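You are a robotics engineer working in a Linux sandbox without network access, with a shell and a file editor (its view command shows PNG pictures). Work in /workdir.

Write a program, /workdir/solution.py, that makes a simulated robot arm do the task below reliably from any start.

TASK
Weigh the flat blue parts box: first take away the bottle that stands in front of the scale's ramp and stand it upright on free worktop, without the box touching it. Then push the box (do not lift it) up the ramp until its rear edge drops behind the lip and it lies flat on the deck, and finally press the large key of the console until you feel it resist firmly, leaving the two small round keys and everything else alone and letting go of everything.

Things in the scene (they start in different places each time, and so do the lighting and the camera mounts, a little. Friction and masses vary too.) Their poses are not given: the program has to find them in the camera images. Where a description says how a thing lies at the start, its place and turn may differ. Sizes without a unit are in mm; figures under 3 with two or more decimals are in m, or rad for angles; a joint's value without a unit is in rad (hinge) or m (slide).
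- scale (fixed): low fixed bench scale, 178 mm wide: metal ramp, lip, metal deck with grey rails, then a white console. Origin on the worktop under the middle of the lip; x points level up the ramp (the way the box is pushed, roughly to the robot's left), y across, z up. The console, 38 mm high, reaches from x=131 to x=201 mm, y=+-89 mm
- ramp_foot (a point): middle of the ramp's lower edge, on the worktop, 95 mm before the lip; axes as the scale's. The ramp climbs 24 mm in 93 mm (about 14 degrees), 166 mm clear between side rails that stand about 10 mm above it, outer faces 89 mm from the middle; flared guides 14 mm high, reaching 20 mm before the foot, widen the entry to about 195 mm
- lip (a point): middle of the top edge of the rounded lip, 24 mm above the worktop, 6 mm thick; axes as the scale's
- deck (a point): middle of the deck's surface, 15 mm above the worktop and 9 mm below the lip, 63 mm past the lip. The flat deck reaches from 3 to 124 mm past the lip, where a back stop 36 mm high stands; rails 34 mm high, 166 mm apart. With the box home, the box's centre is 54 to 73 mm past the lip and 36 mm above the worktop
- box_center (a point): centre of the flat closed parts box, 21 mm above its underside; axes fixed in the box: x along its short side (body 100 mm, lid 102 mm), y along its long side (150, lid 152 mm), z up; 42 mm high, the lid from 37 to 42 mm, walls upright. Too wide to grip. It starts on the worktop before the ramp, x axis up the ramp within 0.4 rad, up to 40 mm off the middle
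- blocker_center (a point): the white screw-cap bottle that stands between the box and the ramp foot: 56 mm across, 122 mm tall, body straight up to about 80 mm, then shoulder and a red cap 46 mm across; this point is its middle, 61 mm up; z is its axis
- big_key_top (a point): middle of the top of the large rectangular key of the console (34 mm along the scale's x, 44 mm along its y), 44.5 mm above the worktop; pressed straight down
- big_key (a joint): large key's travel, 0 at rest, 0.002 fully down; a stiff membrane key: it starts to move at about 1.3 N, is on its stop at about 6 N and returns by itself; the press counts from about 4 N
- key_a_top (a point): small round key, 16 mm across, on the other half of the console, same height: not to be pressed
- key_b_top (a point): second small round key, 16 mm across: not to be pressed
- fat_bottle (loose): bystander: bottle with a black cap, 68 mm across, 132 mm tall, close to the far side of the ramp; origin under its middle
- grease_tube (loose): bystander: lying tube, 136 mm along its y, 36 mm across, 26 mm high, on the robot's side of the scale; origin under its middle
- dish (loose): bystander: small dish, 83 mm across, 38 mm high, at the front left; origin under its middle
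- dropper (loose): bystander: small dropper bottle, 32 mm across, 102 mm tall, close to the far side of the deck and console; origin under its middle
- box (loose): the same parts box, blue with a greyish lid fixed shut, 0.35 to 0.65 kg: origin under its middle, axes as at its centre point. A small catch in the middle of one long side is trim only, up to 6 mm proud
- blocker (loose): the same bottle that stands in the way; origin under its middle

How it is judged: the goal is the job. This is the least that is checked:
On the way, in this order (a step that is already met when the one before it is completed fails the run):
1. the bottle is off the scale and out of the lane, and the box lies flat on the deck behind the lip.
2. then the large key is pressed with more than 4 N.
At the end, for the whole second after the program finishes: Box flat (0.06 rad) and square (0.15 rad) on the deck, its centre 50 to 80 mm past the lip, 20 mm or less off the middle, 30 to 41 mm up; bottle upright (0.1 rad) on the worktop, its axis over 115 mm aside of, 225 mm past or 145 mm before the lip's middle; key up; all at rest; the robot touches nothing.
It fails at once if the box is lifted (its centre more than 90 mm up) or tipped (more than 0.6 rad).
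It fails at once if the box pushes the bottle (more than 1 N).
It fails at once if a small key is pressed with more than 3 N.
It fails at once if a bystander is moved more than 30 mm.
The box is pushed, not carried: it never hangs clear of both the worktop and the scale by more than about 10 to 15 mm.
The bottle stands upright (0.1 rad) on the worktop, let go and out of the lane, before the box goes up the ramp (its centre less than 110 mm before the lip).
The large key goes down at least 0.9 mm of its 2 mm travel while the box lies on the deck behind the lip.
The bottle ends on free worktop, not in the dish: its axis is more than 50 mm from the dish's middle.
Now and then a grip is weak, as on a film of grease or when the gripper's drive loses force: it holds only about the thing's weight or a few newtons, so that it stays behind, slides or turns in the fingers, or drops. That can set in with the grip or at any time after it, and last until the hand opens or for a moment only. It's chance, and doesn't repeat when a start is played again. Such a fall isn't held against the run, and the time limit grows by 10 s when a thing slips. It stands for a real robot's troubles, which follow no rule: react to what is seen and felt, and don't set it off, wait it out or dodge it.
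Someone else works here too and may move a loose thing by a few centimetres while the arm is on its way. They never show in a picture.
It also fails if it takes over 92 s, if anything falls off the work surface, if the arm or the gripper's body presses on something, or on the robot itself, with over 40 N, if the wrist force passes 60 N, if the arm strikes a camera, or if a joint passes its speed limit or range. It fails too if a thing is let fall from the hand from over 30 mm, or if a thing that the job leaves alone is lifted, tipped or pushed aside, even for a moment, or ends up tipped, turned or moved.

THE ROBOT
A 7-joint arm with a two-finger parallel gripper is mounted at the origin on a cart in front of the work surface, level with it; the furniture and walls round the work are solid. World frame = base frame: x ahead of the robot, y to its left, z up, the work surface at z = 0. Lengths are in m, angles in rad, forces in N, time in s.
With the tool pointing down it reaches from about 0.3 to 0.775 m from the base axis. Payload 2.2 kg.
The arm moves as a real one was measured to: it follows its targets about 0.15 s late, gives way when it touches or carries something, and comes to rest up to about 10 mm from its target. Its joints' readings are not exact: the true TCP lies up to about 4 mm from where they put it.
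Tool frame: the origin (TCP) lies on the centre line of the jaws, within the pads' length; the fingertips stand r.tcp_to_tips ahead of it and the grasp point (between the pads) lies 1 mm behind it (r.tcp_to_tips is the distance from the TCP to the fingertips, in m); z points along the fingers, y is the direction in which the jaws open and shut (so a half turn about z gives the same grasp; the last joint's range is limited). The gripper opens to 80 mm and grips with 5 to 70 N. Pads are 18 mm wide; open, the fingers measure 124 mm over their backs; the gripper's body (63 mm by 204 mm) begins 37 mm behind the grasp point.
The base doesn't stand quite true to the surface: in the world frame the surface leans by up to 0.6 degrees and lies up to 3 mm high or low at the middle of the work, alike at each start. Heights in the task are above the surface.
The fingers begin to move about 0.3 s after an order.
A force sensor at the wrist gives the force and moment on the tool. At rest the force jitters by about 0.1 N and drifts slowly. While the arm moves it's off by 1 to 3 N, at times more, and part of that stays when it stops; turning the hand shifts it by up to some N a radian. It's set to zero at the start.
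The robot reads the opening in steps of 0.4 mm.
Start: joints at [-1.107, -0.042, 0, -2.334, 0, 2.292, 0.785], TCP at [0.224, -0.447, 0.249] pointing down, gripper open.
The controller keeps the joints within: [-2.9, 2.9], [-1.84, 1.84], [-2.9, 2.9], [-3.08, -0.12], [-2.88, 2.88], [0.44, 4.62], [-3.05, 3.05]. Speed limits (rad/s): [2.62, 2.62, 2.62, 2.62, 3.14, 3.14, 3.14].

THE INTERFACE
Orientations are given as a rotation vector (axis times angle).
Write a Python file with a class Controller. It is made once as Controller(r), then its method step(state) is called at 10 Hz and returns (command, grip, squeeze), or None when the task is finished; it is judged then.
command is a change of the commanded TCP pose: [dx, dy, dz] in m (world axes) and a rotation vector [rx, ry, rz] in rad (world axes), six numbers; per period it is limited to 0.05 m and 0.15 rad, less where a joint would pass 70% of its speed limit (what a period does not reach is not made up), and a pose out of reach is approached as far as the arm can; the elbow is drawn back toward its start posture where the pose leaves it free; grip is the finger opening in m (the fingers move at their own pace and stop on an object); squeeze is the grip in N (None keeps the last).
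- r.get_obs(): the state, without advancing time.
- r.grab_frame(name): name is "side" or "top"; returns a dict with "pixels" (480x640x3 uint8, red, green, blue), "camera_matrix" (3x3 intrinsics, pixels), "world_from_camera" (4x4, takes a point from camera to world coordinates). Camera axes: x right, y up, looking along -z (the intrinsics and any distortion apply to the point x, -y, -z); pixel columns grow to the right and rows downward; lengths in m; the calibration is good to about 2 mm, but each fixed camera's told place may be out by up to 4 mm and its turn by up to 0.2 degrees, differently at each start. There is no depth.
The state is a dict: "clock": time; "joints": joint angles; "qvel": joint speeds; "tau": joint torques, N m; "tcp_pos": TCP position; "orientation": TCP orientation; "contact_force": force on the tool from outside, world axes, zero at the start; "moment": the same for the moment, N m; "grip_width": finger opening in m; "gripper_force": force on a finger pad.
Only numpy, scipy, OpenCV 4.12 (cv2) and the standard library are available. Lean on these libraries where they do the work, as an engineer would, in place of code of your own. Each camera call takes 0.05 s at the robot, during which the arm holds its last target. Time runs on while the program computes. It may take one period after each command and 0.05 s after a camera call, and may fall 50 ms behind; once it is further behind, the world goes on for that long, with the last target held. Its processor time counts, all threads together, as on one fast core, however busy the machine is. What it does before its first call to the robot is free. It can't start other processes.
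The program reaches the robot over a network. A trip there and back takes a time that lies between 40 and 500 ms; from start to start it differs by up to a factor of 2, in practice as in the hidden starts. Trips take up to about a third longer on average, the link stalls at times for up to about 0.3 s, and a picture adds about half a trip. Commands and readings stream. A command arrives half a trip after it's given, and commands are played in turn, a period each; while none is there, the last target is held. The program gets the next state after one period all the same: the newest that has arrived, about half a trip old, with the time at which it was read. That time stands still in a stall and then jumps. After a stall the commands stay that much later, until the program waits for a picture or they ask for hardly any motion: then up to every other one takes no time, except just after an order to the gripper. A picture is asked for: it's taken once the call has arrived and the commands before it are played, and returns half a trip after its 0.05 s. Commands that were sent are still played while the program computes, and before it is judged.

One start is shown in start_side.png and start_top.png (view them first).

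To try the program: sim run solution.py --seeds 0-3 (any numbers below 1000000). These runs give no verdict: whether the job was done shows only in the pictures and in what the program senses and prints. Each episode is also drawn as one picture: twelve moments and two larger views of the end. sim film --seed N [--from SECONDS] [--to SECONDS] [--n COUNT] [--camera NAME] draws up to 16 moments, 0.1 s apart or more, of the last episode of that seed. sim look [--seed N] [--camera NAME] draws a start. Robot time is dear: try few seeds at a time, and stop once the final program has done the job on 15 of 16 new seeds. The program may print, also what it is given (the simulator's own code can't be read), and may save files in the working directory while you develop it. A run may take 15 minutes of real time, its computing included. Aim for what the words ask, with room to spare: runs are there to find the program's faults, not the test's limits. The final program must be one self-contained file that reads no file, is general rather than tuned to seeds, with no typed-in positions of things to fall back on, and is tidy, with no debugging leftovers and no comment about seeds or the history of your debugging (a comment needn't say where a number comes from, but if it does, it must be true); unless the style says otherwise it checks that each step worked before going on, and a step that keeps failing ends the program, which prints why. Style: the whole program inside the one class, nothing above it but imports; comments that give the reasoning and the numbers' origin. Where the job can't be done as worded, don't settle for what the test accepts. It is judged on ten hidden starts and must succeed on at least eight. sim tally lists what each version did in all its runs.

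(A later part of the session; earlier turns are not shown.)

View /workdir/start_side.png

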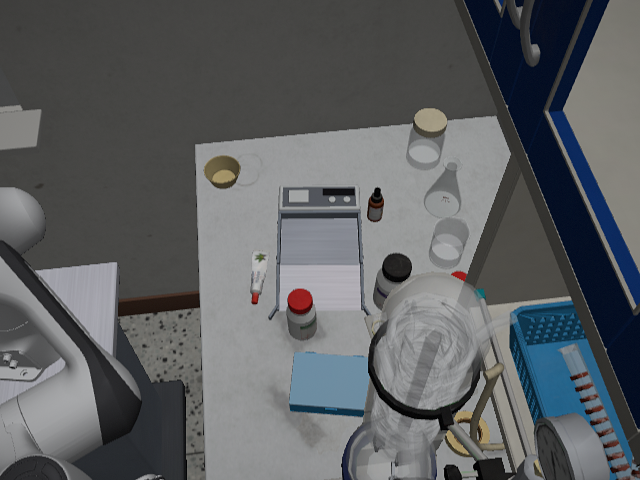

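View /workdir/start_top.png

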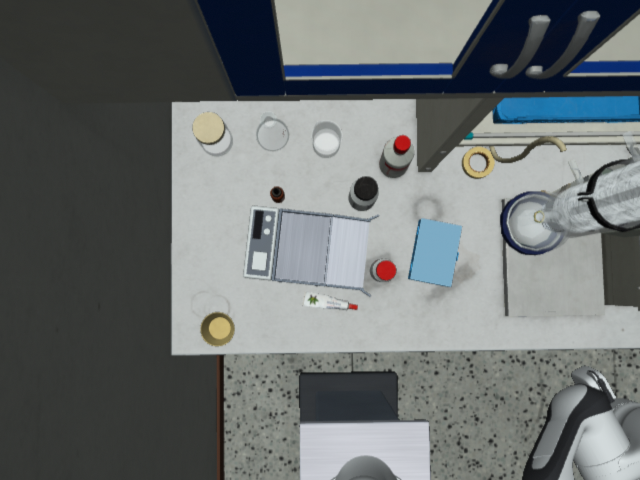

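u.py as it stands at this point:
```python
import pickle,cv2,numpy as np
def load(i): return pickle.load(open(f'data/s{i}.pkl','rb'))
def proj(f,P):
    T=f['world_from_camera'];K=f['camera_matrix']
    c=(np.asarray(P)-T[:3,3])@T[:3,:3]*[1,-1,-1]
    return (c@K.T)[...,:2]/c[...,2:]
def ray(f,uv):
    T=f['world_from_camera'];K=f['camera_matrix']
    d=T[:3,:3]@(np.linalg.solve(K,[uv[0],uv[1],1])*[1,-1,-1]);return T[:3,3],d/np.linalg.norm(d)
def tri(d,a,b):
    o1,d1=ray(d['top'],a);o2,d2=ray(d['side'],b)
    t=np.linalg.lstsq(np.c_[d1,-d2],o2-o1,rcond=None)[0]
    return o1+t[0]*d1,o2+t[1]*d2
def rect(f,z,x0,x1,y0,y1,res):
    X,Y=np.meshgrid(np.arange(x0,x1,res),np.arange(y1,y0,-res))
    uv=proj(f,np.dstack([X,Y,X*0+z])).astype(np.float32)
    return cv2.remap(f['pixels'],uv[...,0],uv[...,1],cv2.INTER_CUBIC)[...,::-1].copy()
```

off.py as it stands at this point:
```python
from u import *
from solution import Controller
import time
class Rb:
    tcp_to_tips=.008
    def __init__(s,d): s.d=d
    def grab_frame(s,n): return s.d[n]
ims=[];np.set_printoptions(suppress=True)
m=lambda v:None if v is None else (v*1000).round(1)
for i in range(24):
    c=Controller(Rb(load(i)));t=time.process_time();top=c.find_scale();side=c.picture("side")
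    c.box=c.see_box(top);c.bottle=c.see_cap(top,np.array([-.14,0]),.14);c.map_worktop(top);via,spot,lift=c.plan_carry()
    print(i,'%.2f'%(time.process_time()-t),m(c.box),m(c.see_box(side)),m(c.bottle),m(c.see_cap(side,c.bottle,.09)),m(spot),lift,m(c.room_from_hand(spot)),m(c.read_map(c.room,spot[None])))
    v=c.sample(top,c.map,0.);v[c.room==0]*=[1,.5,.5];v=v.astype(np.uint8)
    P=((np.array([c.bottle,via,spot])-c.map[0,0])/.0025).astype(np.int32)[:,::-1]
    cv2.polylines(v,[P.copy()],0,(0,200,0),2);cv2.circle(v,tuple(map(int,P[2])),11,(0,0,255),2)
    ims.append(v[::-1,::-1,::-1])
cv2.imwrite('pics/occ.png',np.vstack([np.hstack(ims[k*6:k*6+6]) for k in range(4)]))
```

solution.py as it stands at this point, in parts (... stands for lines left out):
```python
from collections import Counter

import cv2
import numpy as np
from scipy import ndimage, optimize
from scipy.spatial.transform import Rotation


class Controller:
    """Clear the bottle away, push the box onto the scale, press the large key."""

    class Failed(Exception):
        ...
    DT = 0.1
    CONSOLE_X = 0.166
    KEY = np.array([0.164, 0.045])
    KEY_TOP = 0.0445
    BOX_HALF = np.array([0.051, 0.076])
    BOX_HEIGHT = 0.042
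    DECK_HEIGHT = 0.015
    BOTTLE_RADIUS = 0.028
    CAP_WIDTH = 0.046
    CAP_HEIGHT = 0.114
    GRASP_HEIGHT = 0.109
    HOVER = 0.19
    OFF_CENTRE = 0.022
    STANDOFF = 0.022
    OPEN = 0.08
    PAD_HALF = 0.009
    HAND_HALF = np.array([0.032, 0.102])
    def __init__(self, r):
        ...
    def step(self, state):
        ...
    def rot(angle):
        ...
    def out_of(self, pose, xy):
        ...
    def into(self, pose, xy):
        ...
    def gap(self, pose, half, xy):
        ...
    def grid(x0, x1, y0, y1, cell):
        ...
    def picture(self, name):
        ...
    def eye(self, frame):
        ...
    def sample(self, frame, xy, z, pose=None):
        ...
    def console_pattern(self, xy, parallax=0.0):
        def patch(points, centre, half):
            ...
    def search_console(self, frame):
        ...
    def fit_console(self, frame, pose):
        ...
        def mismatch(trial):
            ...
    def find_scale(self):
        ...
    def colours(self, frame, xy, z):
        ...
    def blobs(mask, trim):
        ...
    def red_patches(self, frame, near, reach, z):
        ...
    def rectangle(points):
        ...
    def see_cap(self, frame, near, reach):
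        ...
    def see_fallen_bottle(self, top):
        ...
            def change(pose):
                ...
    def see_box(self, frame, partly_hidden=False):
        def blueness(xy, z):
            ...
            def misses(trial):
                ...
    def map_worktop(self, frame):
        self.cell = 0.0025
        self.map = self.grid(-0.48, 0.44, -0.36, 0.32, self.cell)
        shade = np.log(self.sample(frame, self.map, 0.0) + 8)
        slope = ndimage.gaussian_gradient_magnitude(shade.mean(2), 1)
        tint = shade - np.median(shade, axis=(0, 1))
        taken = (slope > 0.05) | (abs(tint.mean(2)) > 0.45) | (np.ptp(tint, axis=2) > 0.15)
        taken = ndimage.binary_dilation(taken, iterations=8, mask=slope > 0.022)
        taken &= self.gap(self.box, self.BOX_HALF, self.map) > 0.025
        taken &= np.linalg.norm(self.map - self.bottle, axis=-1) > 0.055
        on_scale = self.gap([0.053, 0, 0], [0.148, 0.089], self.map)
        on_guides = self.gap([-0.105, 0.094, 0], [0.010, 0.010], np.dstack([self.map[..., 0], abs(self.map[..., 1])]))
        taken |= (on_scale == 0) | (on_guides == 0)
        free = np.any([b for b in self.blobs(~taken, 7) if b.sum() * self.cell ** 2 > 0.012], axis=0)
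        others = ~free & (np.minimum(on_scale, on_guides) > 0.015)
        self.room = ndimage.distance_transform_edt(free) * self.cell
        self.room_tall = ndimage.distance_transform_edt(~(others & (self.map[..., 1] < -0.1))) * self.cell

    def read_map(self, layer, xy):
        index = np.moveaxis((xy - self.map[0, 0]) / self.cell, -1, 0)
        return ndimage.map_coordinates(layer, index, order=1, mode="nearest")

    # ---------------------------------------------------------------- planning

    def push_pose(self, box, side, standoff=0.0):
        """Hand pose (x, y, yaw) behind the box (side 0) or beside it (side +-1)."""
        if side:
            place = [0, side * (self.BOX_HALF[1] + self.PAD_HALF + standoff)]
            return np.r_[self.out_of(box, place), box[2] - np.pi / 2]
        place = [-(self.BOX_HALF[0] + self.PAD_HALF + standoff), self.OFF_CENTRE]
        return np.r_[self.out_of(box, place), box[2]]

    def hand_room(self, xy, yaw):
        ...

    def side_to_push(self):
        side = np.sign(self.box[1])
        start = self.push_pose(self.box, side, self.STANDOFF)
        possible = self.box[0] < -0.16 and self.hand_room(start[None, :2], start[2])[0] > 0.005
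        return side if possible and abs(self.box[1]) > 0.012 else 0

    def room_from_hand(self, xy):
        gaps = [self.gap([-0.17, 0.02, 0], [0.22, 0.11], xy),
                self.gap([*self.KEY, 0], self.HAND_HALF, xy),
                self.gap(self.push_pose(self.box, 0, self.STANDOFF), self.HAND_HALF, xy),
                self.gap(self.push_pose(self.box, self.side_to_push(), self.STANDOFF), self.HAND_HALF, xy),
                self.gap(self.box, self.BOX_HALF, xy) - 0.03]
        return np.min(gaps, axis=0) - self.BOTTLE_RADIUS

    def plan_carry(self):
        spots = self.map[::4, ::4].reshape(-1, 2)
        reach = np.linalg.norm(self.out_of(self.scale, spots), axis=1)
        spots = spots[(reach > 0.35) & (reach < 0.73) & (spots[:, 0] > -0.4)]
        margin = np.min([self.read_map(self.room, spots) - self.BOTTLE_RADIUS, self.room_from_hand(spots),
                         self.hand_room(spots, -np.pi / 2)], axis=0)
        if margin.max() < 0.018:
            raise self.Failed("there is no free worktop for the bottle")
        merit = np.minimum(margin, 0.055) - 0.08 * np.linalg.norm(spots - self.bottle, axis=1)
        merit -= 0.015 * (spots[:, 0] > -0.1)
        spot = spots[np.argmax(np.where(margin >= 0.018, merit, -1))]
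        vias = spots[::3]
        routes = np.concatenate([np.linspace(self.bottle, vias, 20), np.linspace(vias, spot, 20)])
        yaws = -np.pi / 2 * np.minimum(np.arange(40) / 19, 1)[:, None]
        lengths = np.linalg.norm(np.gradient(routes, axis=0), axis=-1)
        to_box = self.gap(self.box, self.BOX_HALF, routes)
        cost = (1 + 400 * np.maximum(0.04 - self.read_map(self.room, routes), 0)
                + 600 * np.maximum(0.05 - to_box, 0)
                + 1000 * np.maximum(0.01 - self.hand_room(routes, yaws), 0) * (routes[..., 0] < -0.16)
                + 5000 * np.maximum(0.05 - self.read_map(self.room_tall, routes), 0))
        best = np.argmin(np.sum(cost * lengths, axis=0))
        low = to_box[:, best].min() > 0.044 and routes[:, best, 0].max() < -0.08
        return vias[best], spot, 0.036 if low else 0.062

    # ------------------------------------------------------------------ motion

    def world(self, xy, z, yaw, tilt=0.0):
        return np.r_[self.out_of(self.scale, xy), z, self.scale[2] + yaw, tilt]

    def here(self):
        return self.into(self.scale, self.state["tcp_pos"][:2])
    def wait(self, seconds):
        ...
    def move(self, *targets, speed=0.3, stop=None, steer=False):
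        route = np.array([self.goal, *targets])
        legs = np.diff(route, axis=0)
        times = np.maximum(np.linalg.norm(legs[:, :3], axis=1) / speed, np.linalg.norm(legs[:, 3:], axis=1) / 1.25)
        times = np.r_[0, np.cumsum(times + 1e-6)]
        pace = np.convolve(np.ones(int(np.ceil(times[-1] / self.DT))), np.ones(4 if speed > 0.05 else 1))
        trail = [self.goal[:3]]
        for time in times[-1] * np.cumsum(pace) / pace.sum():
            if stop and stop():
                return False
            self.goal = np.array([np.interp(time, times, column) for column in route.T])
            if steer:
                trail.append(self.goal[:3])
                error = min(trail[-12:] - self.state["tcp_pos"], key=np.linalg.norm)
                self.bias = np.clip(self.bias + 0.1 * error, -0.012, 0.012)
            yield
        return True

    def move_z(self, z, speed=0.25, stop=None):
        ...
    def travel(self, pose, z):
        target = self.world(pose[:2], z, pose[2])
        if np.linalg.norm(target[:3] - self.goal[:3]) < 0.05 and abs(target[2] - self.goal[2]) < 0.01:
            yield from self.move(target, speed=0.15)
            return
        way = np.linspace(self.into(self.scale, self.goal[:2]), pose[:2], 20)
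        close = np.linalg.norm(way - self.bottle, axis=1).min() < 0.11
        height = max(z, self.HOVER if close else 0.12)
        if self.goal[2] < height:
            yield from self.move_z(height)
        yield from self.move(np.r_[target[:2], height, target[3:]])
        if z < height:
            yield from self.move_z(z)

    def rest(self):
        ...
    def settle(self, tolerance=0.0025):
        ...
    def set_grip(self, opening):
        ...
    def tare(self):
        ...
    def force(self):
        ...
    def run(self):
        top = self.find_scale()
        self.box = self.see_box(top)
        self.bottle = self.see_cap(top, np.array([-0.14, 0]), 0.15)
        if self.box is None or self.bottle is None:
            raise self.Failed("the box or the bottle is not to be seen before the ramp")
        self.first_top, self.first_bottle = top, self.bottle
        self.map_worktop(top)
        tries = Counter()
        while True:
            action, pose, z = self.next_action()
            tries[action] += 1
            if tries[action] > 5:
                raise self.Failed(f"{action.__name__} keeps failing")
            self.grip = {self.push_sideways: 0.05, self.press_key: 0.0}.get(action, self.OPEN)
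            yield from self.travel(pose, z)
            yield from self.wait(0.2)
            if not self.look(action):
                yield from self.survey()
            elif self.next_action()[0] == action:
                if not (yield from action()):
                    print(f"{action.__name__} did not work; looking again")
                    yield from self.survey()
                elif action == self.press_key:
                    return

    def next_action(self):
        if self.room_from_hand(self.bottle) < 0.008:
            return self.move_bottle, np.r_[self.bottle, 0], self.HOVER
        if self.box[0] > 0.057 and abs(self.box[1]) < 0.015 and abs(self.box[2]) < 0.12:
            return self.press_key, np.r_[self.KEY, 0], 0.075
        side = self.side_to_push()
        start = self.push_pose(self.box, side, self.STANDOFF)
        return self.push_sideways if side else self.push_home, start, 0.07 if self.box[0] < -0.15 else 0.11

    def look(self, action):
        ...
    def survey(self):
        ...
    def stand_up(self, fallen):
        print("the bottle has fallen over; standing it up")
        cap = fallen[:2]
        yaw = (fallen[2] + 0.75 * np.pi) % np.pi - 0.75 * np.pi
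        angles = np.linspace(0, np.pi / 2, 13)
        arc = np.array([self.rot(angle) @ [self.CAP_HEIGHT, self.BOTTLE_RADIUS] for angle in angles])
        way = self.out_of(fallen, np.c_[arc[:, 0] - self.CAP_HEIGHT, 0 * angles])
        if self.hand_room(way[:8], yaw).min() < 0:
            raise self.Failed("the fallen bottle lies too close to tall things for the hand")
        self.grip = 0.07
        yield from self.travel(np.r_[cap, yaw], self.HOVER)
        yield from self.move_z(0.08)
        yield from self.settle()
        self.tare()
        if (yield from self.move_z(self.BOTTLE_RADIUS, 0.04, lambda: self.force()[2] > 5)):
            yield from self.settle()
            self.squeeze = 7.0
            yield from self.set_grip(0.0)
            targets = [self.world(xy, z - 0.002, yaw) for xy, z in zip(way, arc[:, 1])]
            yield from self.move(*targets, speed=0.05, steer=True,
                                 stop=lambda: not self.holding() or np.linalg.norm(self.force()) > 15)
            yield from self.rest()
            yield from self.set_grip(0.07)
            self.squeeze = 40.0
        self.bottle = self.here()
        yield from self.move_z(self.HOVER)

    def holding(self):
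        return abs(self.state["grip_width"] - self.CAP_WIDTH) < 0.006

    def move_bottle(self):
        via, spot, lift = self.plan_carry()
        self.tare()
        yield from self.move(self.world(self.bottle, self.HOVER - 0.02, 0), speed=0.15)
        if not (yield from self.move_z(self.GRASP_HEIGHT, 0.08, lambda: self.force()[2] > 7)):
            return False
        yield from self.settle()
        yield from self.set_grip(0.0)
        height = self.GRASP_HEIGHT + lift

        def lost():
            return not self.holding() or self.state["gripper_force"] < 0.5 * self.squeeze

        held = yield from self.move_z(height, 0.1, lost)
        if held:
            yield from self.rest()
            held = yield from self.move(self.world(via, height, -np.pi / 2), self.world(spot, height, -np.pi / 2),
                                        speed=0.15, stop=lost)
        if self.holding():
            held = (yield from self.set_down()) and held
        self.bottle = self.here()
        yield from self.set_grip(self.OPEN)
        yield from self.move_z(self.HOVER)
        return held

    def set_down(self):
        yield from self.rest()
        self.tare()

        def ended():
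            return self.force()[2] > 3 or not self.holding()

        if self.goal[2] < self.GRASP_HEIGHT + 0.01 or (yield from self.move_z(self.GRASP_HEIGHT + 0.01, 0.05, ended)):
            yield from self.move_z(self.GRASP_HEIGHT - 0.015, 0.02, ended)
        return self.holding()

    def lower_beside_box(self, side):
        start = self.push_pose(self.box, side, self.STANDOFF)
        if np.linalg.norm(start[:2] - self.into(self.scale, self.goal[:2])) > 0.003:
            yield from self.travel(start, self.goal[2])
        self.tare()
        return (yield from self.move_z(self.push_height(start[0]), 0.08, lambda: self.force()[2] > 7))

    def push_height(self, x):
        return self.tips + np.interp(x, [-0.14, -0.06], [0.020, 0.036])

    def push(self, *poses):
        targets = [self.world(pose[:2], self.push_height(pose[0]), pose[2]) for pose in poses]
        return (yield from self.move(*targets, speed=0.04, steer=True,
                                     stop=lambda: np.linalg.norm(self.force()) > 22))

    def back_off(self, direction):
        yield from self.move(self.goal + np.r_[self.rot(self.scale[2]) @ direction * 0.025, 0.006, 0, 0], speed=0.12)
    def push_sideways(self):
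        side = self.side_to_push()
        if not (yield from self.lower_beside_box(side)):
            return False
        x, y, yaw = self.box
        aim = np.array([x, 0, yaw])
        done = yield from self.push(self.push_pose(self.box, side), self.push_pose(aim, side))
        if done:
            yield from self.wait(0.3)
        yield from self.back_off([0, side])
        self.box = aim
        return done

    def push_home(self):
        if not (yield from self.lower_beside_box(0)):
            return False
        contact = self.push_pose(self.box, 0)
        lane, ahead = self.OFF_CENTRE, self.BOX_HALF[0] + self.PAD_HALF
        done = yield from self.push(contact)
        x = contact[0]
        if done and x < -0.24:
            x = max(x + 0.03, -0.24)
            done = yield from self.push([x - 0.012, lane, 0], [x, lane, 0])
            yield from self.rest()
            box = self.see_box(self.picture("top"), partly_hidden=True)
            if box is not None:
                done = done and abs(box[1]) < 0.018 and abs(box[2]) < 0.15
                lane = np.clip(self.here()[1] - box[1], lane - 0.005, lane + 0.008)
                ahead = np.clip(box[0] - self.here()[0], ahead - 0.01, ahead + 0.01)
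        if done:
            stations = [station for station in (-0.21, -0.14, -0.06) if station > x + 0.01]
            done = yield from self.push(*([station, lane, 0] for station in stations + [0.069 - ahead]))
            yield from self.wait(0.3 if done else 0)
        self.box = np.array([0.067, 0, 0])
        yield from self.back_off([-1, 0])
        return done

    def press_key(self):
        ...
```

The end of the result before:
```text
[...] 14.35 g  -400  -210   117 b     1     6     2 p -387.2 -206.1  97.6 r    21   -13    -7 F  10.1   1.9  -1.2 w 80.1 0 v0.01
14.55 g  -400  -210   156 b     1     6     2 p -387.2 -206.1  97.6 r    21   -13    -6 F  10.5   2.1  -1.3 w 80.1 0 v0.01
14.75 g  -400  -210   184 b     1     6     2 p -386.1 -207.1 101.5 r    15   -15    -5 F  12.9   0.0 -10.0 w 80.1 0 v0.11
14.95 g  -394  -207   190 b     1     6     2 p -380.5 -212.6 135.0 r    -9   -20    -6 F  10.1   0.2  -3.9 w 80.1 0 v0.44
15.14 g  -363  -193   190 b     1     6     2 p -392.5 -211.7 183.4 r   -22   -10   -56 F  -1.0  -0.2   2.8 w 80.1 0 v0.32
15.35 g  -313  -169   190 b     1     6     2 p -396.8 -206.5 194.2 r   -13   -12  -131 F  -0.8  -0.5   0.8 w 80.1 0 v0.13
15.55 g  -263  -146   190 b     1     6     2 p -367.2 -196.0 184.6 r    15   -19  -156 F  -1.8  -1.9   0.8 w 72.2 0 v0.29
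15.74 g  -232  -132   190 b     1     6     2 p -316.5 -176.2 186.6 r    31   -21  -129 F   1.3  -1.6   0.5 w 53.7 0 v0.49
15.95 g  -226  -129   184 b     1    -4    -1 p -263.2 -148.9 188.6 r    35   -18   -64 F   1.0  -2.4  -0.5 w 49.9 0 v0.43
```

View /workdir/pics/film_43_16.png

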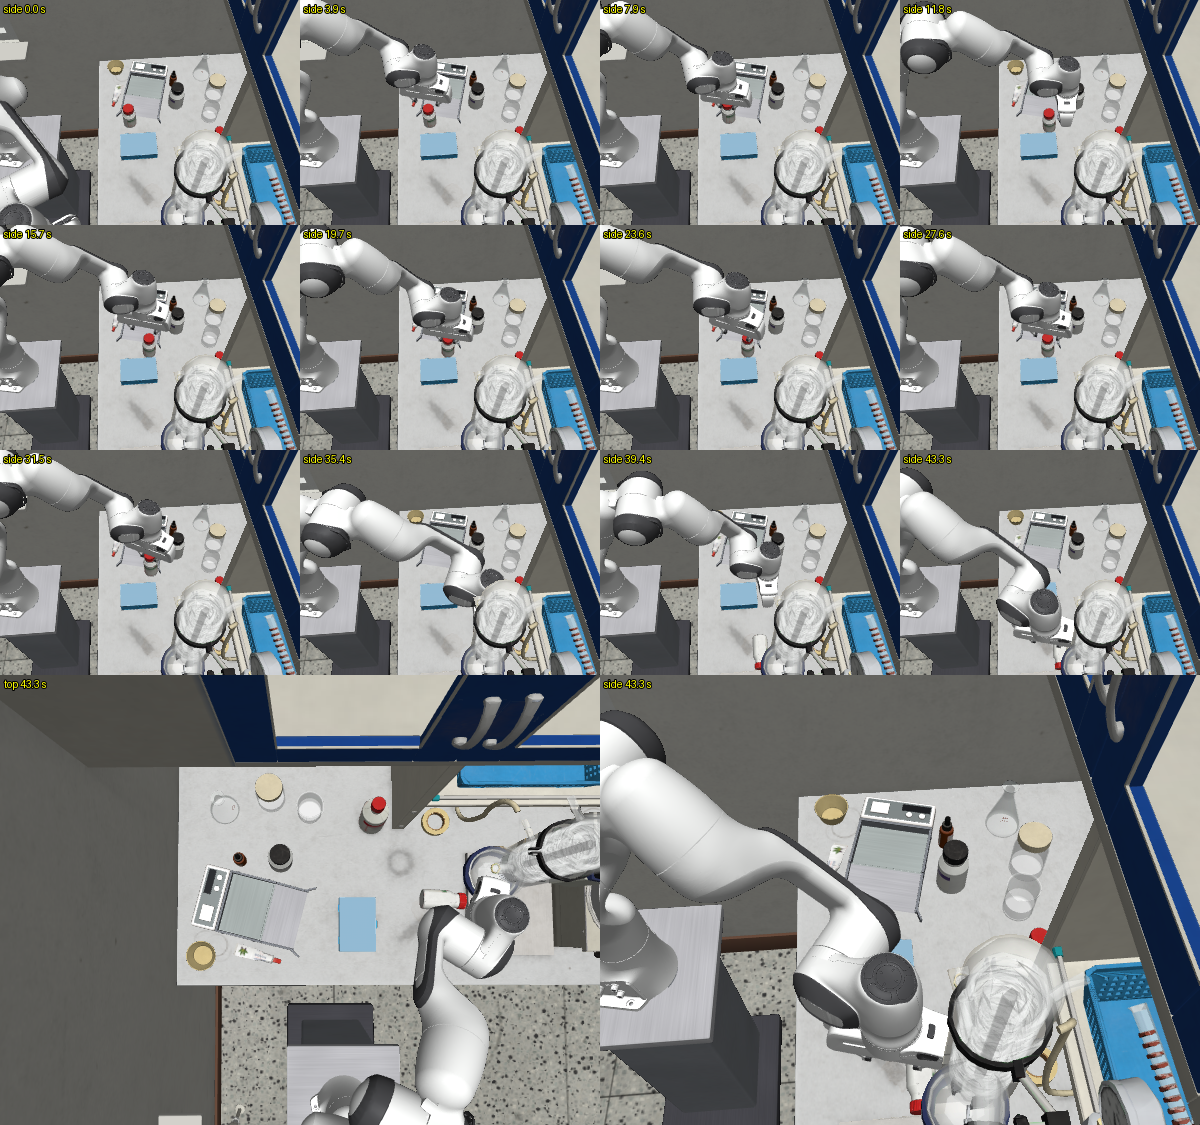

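```bash
cd /workdir; python3 - <<'E'
s=open('solution.py').read()
def between(a,b,new):
    global s
    i=s.index(a); j=s.index(b,i) if b else len(s)
    s=s[:i]+new+s[j:]
def rep(a,b):
    global s
    assert a in s,a
    s=s.replace(a,b)
rep('from scipy import ndimage, optimize\n','from scipy import ndimage, optimize, sparse\nfrom scipy.spatial import KDTree\n')
rep('GRASP_HEIGHT = 0.109','GRASP_HEIGHT = 0.107\n    SKIM = 0.012')
between('        on_scale = self.gap(','    def read_map','''        mirrored = np.dstack([self.map[..., 0], abs(self.map[..., 1])])
        to_scale = np.minimum(self.gap([0.058, 0, 0], [0.143, 0.089], self.map),
                              self.gap([-0.103, 0.092, -0.6], [0.016, 0.003], mirrored))
        taken = taken & (to_scale > 0.018) | (to_scale == 0)
        for speck in self.blobs(taken, 1):
            if speck.sum() * self.cell ** 2 < 0.0008 and abs(tint[speck]).max() < 0.45:
                taken[speck] = False
        free = np.any([b for b in self.blobs(~taken, 7) if b.sum() * self.cell ** 2 > 0.012], axis=0)
        self.room = ndimage.distance_transform_edt(free) * self.cell

        eye = self.eye(frame)
        under_eye = self.into(self.scale, eye[:2])

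        def room_from(things):
            swept = [self.read_map(things.astype(float), under_eye + (self.map - under_eye) / (1 - z / eye[2]))
                     for z in (0.0, 0.1, 0.2)]
            return ndimage.distance_transform_edt(np.max(swept, axis=0) < 0.5) * self.cell

        tall = ~free & (to_scale > 0.022) & (np.linalg.norm(self.out_of(self.scale, self.map), axis=-1) > 0.6)
        beside_scale = self.gap([0.05, 0, 0], [0.17, 0.215], self.map) == 0
        self.room_low_hand = room_from(tall)
        self.room_high_hand = room_from(tall & ~beside_scale)

''')
rep("self.grid(-0.48, 0.44, -0.36, 0.32, self.cell)","self.grid(-0.68, 0.44, -0.40, 0.32, self.cell)")
rep("tint = shade - np.median(shade, axis=(0, 1))","tint = shade - np.log(self.white[frame[\"name\"]] + 8)")
between('    def push_pose','    def room_from_hand','''    def push_pose(self, box, side, standoff=0.0, shut=False):
        """Hand pose (x, y, yaw) behind the box (side 0) or beside it (side +-1)."""
        if side:
            place = [0, side * (self.BOX_HALF[1] + (0.016 if shut else self.PAD_HALF) + standoff)]
            return np.r_[self.out_of(box, place), box[2] if shut else box[2] - np.pi / 2]
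        place = [-(self.BOX_HALF[0] + self.PAD_HALF + standoff), self.OFF_CENTRE]
        return np.r_[self.out_of(box, place), box[2]]

    def hand_room(self, layer, xy, yaw):
        ends = 0.08 * np.stack([-np.sin(yaw), np.cos(yaw)], axis=-1)
        return np.min([self.read_map(layer, xy + k * ends) for k in (-1, -0.5, 0, 0.5, 1)], axis=0) - self.HAND_HALF[0]

    def plan_push(self):
        side = np.sign(self.box[1])
        if abs(self.box[1]) > 0.012 and self.box[0] < -0.16:
            for shut in (False, True):
                start = self.push_pose(self.box, side, self.STANDOFF, shut)
                if self.hand_room(self.room_low_hand, start[None, :2], start[2])[0] > -0.01:
                    return side, shut, start
        return 0, False, self.push_pose(self.box, 0, self.STANDOFF)

''')
rep("self.gap(self.push_pose(self.box, self.side_to_push(), self.STANDOFF), self.HAND_HALF, xy)","self.gap(self.plan_push()[2], self.HAND_HALF, xy)")
between('    def plan_carry','    # ------------------------------------------------------------------ motion','''    def plan_carry(self):
        places = self.map[::2, ::2].reshape(-1, 2)
        reach = np.linalg.norm(self.out_of(self.scale, places), axis=1)
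        places = places[(reach > 0.34) & (reach < 0.74)]

        def clearances(xy):
            return (self.read_map(self.room, xy) - self.BOTTLE_RADIUS,
                    self.gap(self.box, self.BOX_HALF, xy) - self.BOTTLE_RADIUS)

        to_things, to_box = clearances(places)
        for_hand = self.hand_room(self.room_high_hand, places, -np.pi / 2)
        toll = 1 + (np.maximum([0.018 - to_things, 0.024 - to_box, -for_hand], 0) ** 2).sum(0) / 0.006 ** 2
        tree = KDTree(places)
        a, b = tree.query_pairs(4.6 * self.cell, output_type="ndarray").T
        weights = (toll[a] + toll[b]) / 2 * np.linalg.norm(places[a] - places[b], axis=1)
        graph = sparse.csr_matrix((weights, (a, b)), shape=(len(places),) * 2)
        cost, came_from = sparse.csgraph.dijkstra(graph, directed=False, indices=tree.query(self.bottle)[1],
                                                  return_predecessors=True)
        margin = np.min([to_things, self.room_from_hand(places), for_hand + 0.03], axis=0)
        if margin.max() < 0.02:
            raise self.Failed("there is no free worktop for the bottle")
        nodes = [np.argmax(np.where(margin >= 0.02, np.minimum(margin, 0.05) - 0.06 * cost, -np.inf))]
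        while came_from[nodes[0]] >= 0:
            nodes.insert(0, came_from[nodes[0]])
        route = np.vstack([self.bottle, ndimage.gaussian_filter1d(places[nodes], 1, axis=0, mode="nearest"),
                           places[nodes[-1]]])
        run = np.r_[0, np.cumsum(np.linalg.norm(np.diff(route, axis=0), axis=1))]

        to_things, to_box = clearances(route)
        needed = np.select([to_box < 0.010, to_things > 0.007, route[:, 0] < -0.11], [0.055, self.SKIM, 0.023], 0.055)
        lift = np.max(needed - np.maximum(abs(run[:, None] - run) - 0.008, 0), axis=1)

        for share in (1.0, 0.8, 0.6, 0.4, 0.2):
            yaw = -np.pi / 2 * np.minimum(run / (share * run[-1]), 1)
            if self.hand_room(self.room_high_hand, route, yaw).min() > -0.012:
                break
        return route, self.GRASP_HEIGHT + lift, yaw

    def plan_transfer(self, start, end):
        options = []
        for dx, dy, share in product((0, 0.06, 0.12), (0, 0.06), (0.5, 0, 1)):
            via = np.r_[(start[:2] + end[:2]) / 2 + [dx, dy], start[2] + share * (end[2] - start[2])]
            way = np.vstack([np.linspace(start, via, 12), np.linspace(via, end, 12)])
            room = self.hand_room(self.room_high_hand, way[:, :2], way[:, 2])
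            squeeze = max(min(room[0], room[-1], 0.01) - room.min(), 0)
            options.append((100 * squeeze + dx + dy + 0.2 * abs(share - 0.5), via, way))
        return min(options, key=lambda option: option[0])[1:]

''')
rep("from collections import Counter\n","from collections import Counter\nfrom itertools import product\n")
between("        way = np.linspace(self.into(self.scale, self.goal[:2]), pose[:2], 20)","        if z < height:",'''        via, way = self.plan_transfer(np.r_[self.into(self.scale, self.goal[:2]), self.goal[3] - self.scale[2]], pose)
        close = np.linalg.norm(way[:, :2] - self.bottle, axis=1).min() < 0.11
        height = max(z, self.HOVER if close else 0.12)
        if self.goal[2] < height:
            yield from self.move_z(height)
        yield from self.move(self.world(via[:2], (self.goal[2] + height) / 2, via[2]),
                             self.world(pose[:2], height, pose[2]))
''')
rep('''                trail.append(self.goal[:3])
                error = min(trail[-12:] - ''','''                trail.extend(np.linspace(trail[-1], self.goal[:3], 4)[1:])
                error = min(trail[-36:] - ''')
between("        side = self.side_to_push()\n        start = self.push_pose(self.box, side, self.STANDOFF)\n        return self.push_s","    def look",'''        side, shut, start = self.plan_push()
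        if side:
            return self.push_sideways, start, 0.07, 0.0 if shut else 0.05
        return self.push_home, start, 0.07 if self.box[0] < -0.15 else 0.11, self.OPEN

''')
rep("np.r_[self.bottle, 0], self.HOVER\n","np.r_[self.bottle, self.grasp_yaw()], self.HOVER, self.OPEN\n")
rep("np.r_[self.KEY, 0], 0.075\n","np.r_[self.KEY, 0], 0.075, 0.0\n")
rep("action, pose, z = self.next_action()","action, pose, z, self.grip = self.next_action()")
rep("            self.grip = {self.push_sideways: 0.05, self.press_key: 0.0}.get(action, self.OPEN)\n","")
rep("    def plan_carry(self):\n",'''    def grasp_yaw(self):
        yaws = np.linspace(0, -np.pi * 0.75, 7)
        return yaws[np.argmax(np.minimum(self.hand_room(self.room_high_hand, self.bottle, yaws), 0))]

    def plan_carry(self, first_yaw):
''')
rep("yaw = -np.pi / 2 * np.minimum(run / (share * run[-1]), 1)","yaw = np.interp(run, [0, share * run[-1]], [first_yaw, -np.pi / 2])")
between("    def move_bottle","        if self.holding():\n            held = (",'''    def move_bottle(self):
        yaw = self.grasp_yaw()
        targets = [self.world(*point) for point in zip(*self.plan_carry(yaw))]
        yield from self.move(self.world(self.bottle, self.HOVER - 0.02, yaw), speed=0.15)
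        if not (yield from self.lower(self.GRASP_HEIGHT, 0.08)):
            return False
        yield from self.settle()
        yield from self.set_grip(0.0)

        def trouble():
            weak = self.state["gripper_force"] < 0.5 * self.squeeze
            low = self.goal[2] < self.GRASP_HEIGHT + self.SKIM + 0.003
            return not self.holding() or weak and low or np.linalg.norm(self.force()) > 12

        held = yield from self.move_z(targets[0][2], 0.06, trouble)
        if held:
            yield from self.wait(0.3)
            held = yield from self.move(*targets, speed=0.07, stop=trouble, steer=True)
''')
between("    def set_down","    def push_height",'''    def set_down(self):
        yield from self.rest()
        self.tare()
        yield from self.move_z(self.GRASP_HEIGHT - 0.012, 0.02, lambda: self.force()[2] > 2.5 or not self.holding())
        return self.holding()

    def lower(self, z, speed):
        self.tare()

        def blocked():
            return self.force()[2] > 6

        if not (yield from self.move_z(z, speed, blocked)):
            return False
        yield from self.wait(0.4)
        return not blocked()

    def lower_beside_box(self, start):
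        if np.linalg.norm(self.world(start[:2], self.goal[2], start[2]) - self.goal) > 0.003:
            yield from self.travel(start, self.goal[2])
        return (yield from self.lower(self.push_height(start[0]), 0.08))

''')
rep('''        side = self.side_to_push()
        if not (yield from self.lower_beside_box(side)):''','''        side, shut, start = self.plan_push()
        self.grip = 0.0 if shut else 0.05
        if not (yield from self.lower_beside_box(start)):''')
rep("self.push(self.push_pose(self.box, side), self.push_pose(aim, side))","self.push(self.push_pose(self.box, side, shut=shut), self.push_pose(aim, side, shut=shut))")
rep("self.lower_beside_box(0)","self.lower_beside_box(self.push_pose(self.box, 0, self.STANDOFF))")
between("        cap = fallen[:2]\n","            self.squeeze = 7.0",'''        cap = fallen[:2]
        angles = np.linspace(0, np.pi / 2, 13)
        arc = np.array([self.rot(angle) @ [self.CAP_HEIGHT, self.BOTTLE_RADIUS] for angle in angles])
        way = self.out_of(fallen, np.c_[arc[:, 0] - self.CAP_HEIGHT, 0 * angles])
        for twist in (0, 0.2, -0.2, 0.4, -0.4):
            yaw = (fallen[2] + twist + 0.75 * np.pi) % np.pi - 0.75 * np.pi
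            fingers = self.out_of(np.r_[cap, yaw], [[0, -0.042], [0, 0.042]])
            if (self.hand_room(self.room_low_hand, way[:6], yaw).min() > -0.03
                    and self.gap(self.box, self.BOX_HALF, fingers).min() > 0.012):
                break
        else:
            raise self.Failed("the fallen bottle lies where the hand has no room to take it")
        self.grip = 0.07
        yield from self.travel(np.r_[cap, yaw], self.HOVER)
        if (yield from self.lower(self.BOTTLE_RADIUS, 0.05)):
            yield from self.settle()
''')
open('solution.py','w').write(s)
E
sed -i 's/plan_carry move_bottle survey plan_carry/move_bottle survey/' dbg_tail.py; grep -n "for _n" dbg_tail.py
cat >> dbg_tail.py <<'E'
def _pc(s,y):
    o=_Base.plan_carry(s,y); print('   carry to',_fmt(o[0][-1]),'max z',_fmt(o[1].max())); return o
Controller.plan_carry=_pc
np.set_printoptions(suppress=True)
E
cat > off.py <<'E'
from u import *
from solution import Controller
import time
class Rb:
    tcp_to_tips=.008
    def __init__(s,d): s.d=d
    def grab_frame(s,n): return s.d[n]
ims=[];np.set_printoptions(suppress=True)
m=lambda v:None if v is None else (v*1000).round(0)
for i in range(24):
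    c=Controller(Rb(load(i)));t=time.process_time();top=c.find_scale()
    c.box=c.see_box(top);c.bottle=c.see_cap(top,np.array([-.14,0]),.14);c.map_worktop(top);t1=time.process_time();route,z,yaw=c.plan_carry(c.grasp_yaw());spot=route[-1]
    pp=c.plan_push();rear=c.push_pose(c.box*[1,0,1],0,.022)
    print(i,'%.2f %.2f'%(t1-t,time.process_time()-t1),m(c.box),c.grasp_yaw(),m(spot),m(z.max()-.107),m(c.room_from_hand(spot)),m(c.read_map(c.room,spot[None])),m(c.hand_room(c.room_high_hand,route,yaw).min()),pp[:2],m(c.hand_room(c.room_low_hand,rear[None,:2],rear[2])))
    v=c.sample(top,c.map,0.);v[c.room==0]*=[1,.5,.5];v[c.room_high_hand==0]*=[.7,.7,1];v=v.astype(np.uint8)
    px=lambda p:((np.array(p)-c.map[0,0])/.0025).astype(np.int32)[:,::-1].copy()
    P=px(route)
    cv2.polylines(v,[P],0,(0,200,0),2);cv2.circle(v,tuple(map(int,P[-1])),11,(0,0,255),2)
    via,way=c.plan_transfer(np.r_[spot,yaw[-1]],pp[2])
    for h in way[[0,6,12,17,23]]: cv2.polylines(v,[px(c.out_of(h,c.HAND_HALF*[[1,1],[1,-1],[-1,-1],[-1,1]]))],1,(200,120,0),1)
    ims.append(v[::-1,::-1,::-1][60:])
cv2.imwrite('pics/occ.png',np.vstack([np.hstack(ims[k*6:k*6+6]) for k in range(4)]))
E
python3 off.py
```

View /workdir/pics/occ.png

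```text
33:for _n in 'plan_carry move_bottle survey see_fallen_bottle grasp_bottle carry_bottle push_sideways push_home press_key stand_up locate_bottle feel_worktop'.split():
0 0.67 0.08 [-249.   36.  153.] 0.0 [-220. -160.] 12.0 42.0 [112.] 9.0 (np.float64(1.0), False) [-16.]
1 0.71 0.06 [-255.    2.  -69.] 0.0 [-155. -150.] 12.0 32.0 [60.] -0.0 (0, False) [100.]
2 0.68 0.07 [-252.   23. -317.] 0.0 [-175. -150.] 12.0 32.0 [77.] 5.0 (np.float64(1.0), False) [-32.]
3 0.65 0.07 [-260.    2. -241.] 0.0 [-160. -150.] 12.0 32.0 [65.] 3.0 (0, False) [-28.]
4 0.70 0.06 [-250.   -0. -238.] 0.0 [-155. -160.] 12.0 39.0 [70.] 12.0 (0, False) [48.]
5 0.70 0.06 [-259.    1. -327.] 0.0 [ 60. 215.] 12.0 58.0 [76.] 69.0 (0, False) [25.]
6 0.71 0.07 [-246.   16. -125.] 0.0 [-300. -165.] 12.0 47.0 [114.] 8.0 (np.float64(1.0), False) [93.]
7 0.64 0.06 [-255.   33.  218.] 0.0 [-160. -170.] 12.0 52.0 [81.] 36.0 (np.float64(1.0), False) [132.]
8 0.67 0.06 [-248.   -0.  -97.] 0.0 [-150. -150.] 12.0 30.0 [59.] -2.0 (0, False) [111.]
9 0.71 0.07 [-250.   37.  287.] 0.0 [-180. -145.] 12.0 27.0 [76.] -3.0 (np.float64(1.0), False) [77.]
10 0.71 0.06 [-253.  -18.  229.] 0.0 [-460.   15.] 12.0 42.0 [71.] 53.0 (np.float64(-1.0), False) [86.]
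11 0.70 0.07 [-258.   37. -264.] 0.0 [-195. -165.] 12.0 47.0 [102.] 13.0 (np.float64(1.0), False) [3.]
12 0.49 0.05 [-255.  -11. -278.] 0.0 [-150. -165.] 12.0 44.0 [72.] 18.0 (0, False) [54.]
13 0.53 0.04 [-260.   39. -354.] 0.0 [ 35. 220.] 12.0 62.0 [64.] 50.0 (np.float64(1.0), False) [66.]
14 0.48 0.05 [-251.   10.  145.] 0.0 [-165. -160.] 12.0 42.0 [72.] 11.0 (0, False) [-16.]
15 0.47 0.04 [-252.  -17. -116.] 0.0 [-455.   30.] 12.0 37.0 [65.] 53.0 (np.float64(-1.0), False) [51.]
16 0.46 0.05 [-252.  -25.  244.] 0.0 [-470.   10.] 12.0 52.0 [81.] 46.0 (np.float64(-1.0), False) [135.]
17 0.57 0.06 [-257.    0.   69.] 0.0 [-155. -165.] 12.0 45.0 [74.] 16.0 (0, False) [75.]
18 0.56 0.05 [-245.   12.   46.] 0.0 [-160. -170.] 12.0 52.0 [81.] 30.0 (np.float64(1.0), False) [71.]
19 0.54 0.04 [-255.   24.   18.] 0.0 [-240. -160.] 12.0 42.0 [115.] 9.0 (np.float64(1.0), False) [29.]
20 0.50 0.05 [-255.  -22.  332.] 0.0 [ -90. -180.] 23.0 36.0 [68.] 6.0 (np.float64(-1.0), False) [-19.]
21 0.50 0.04 [-252.   41. -281.] 0.0 [-165. -170.] 12.0 52.0 [81.] 30.0 (np.float64(1.0), False) [124.]
22 0.57 0.07 [-254.   42.  229.] 0.0 [-235. -150.] 12.0 32.0 [83.] 3.0 (np.float64(1.0), False) [8.]
23 0.58 0.05 [-250.   32. -206.] 0.0 [-260. -160.] 12.0 42.0 [114.] 15.0 (np.float64(1.0), False) [51.]
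```

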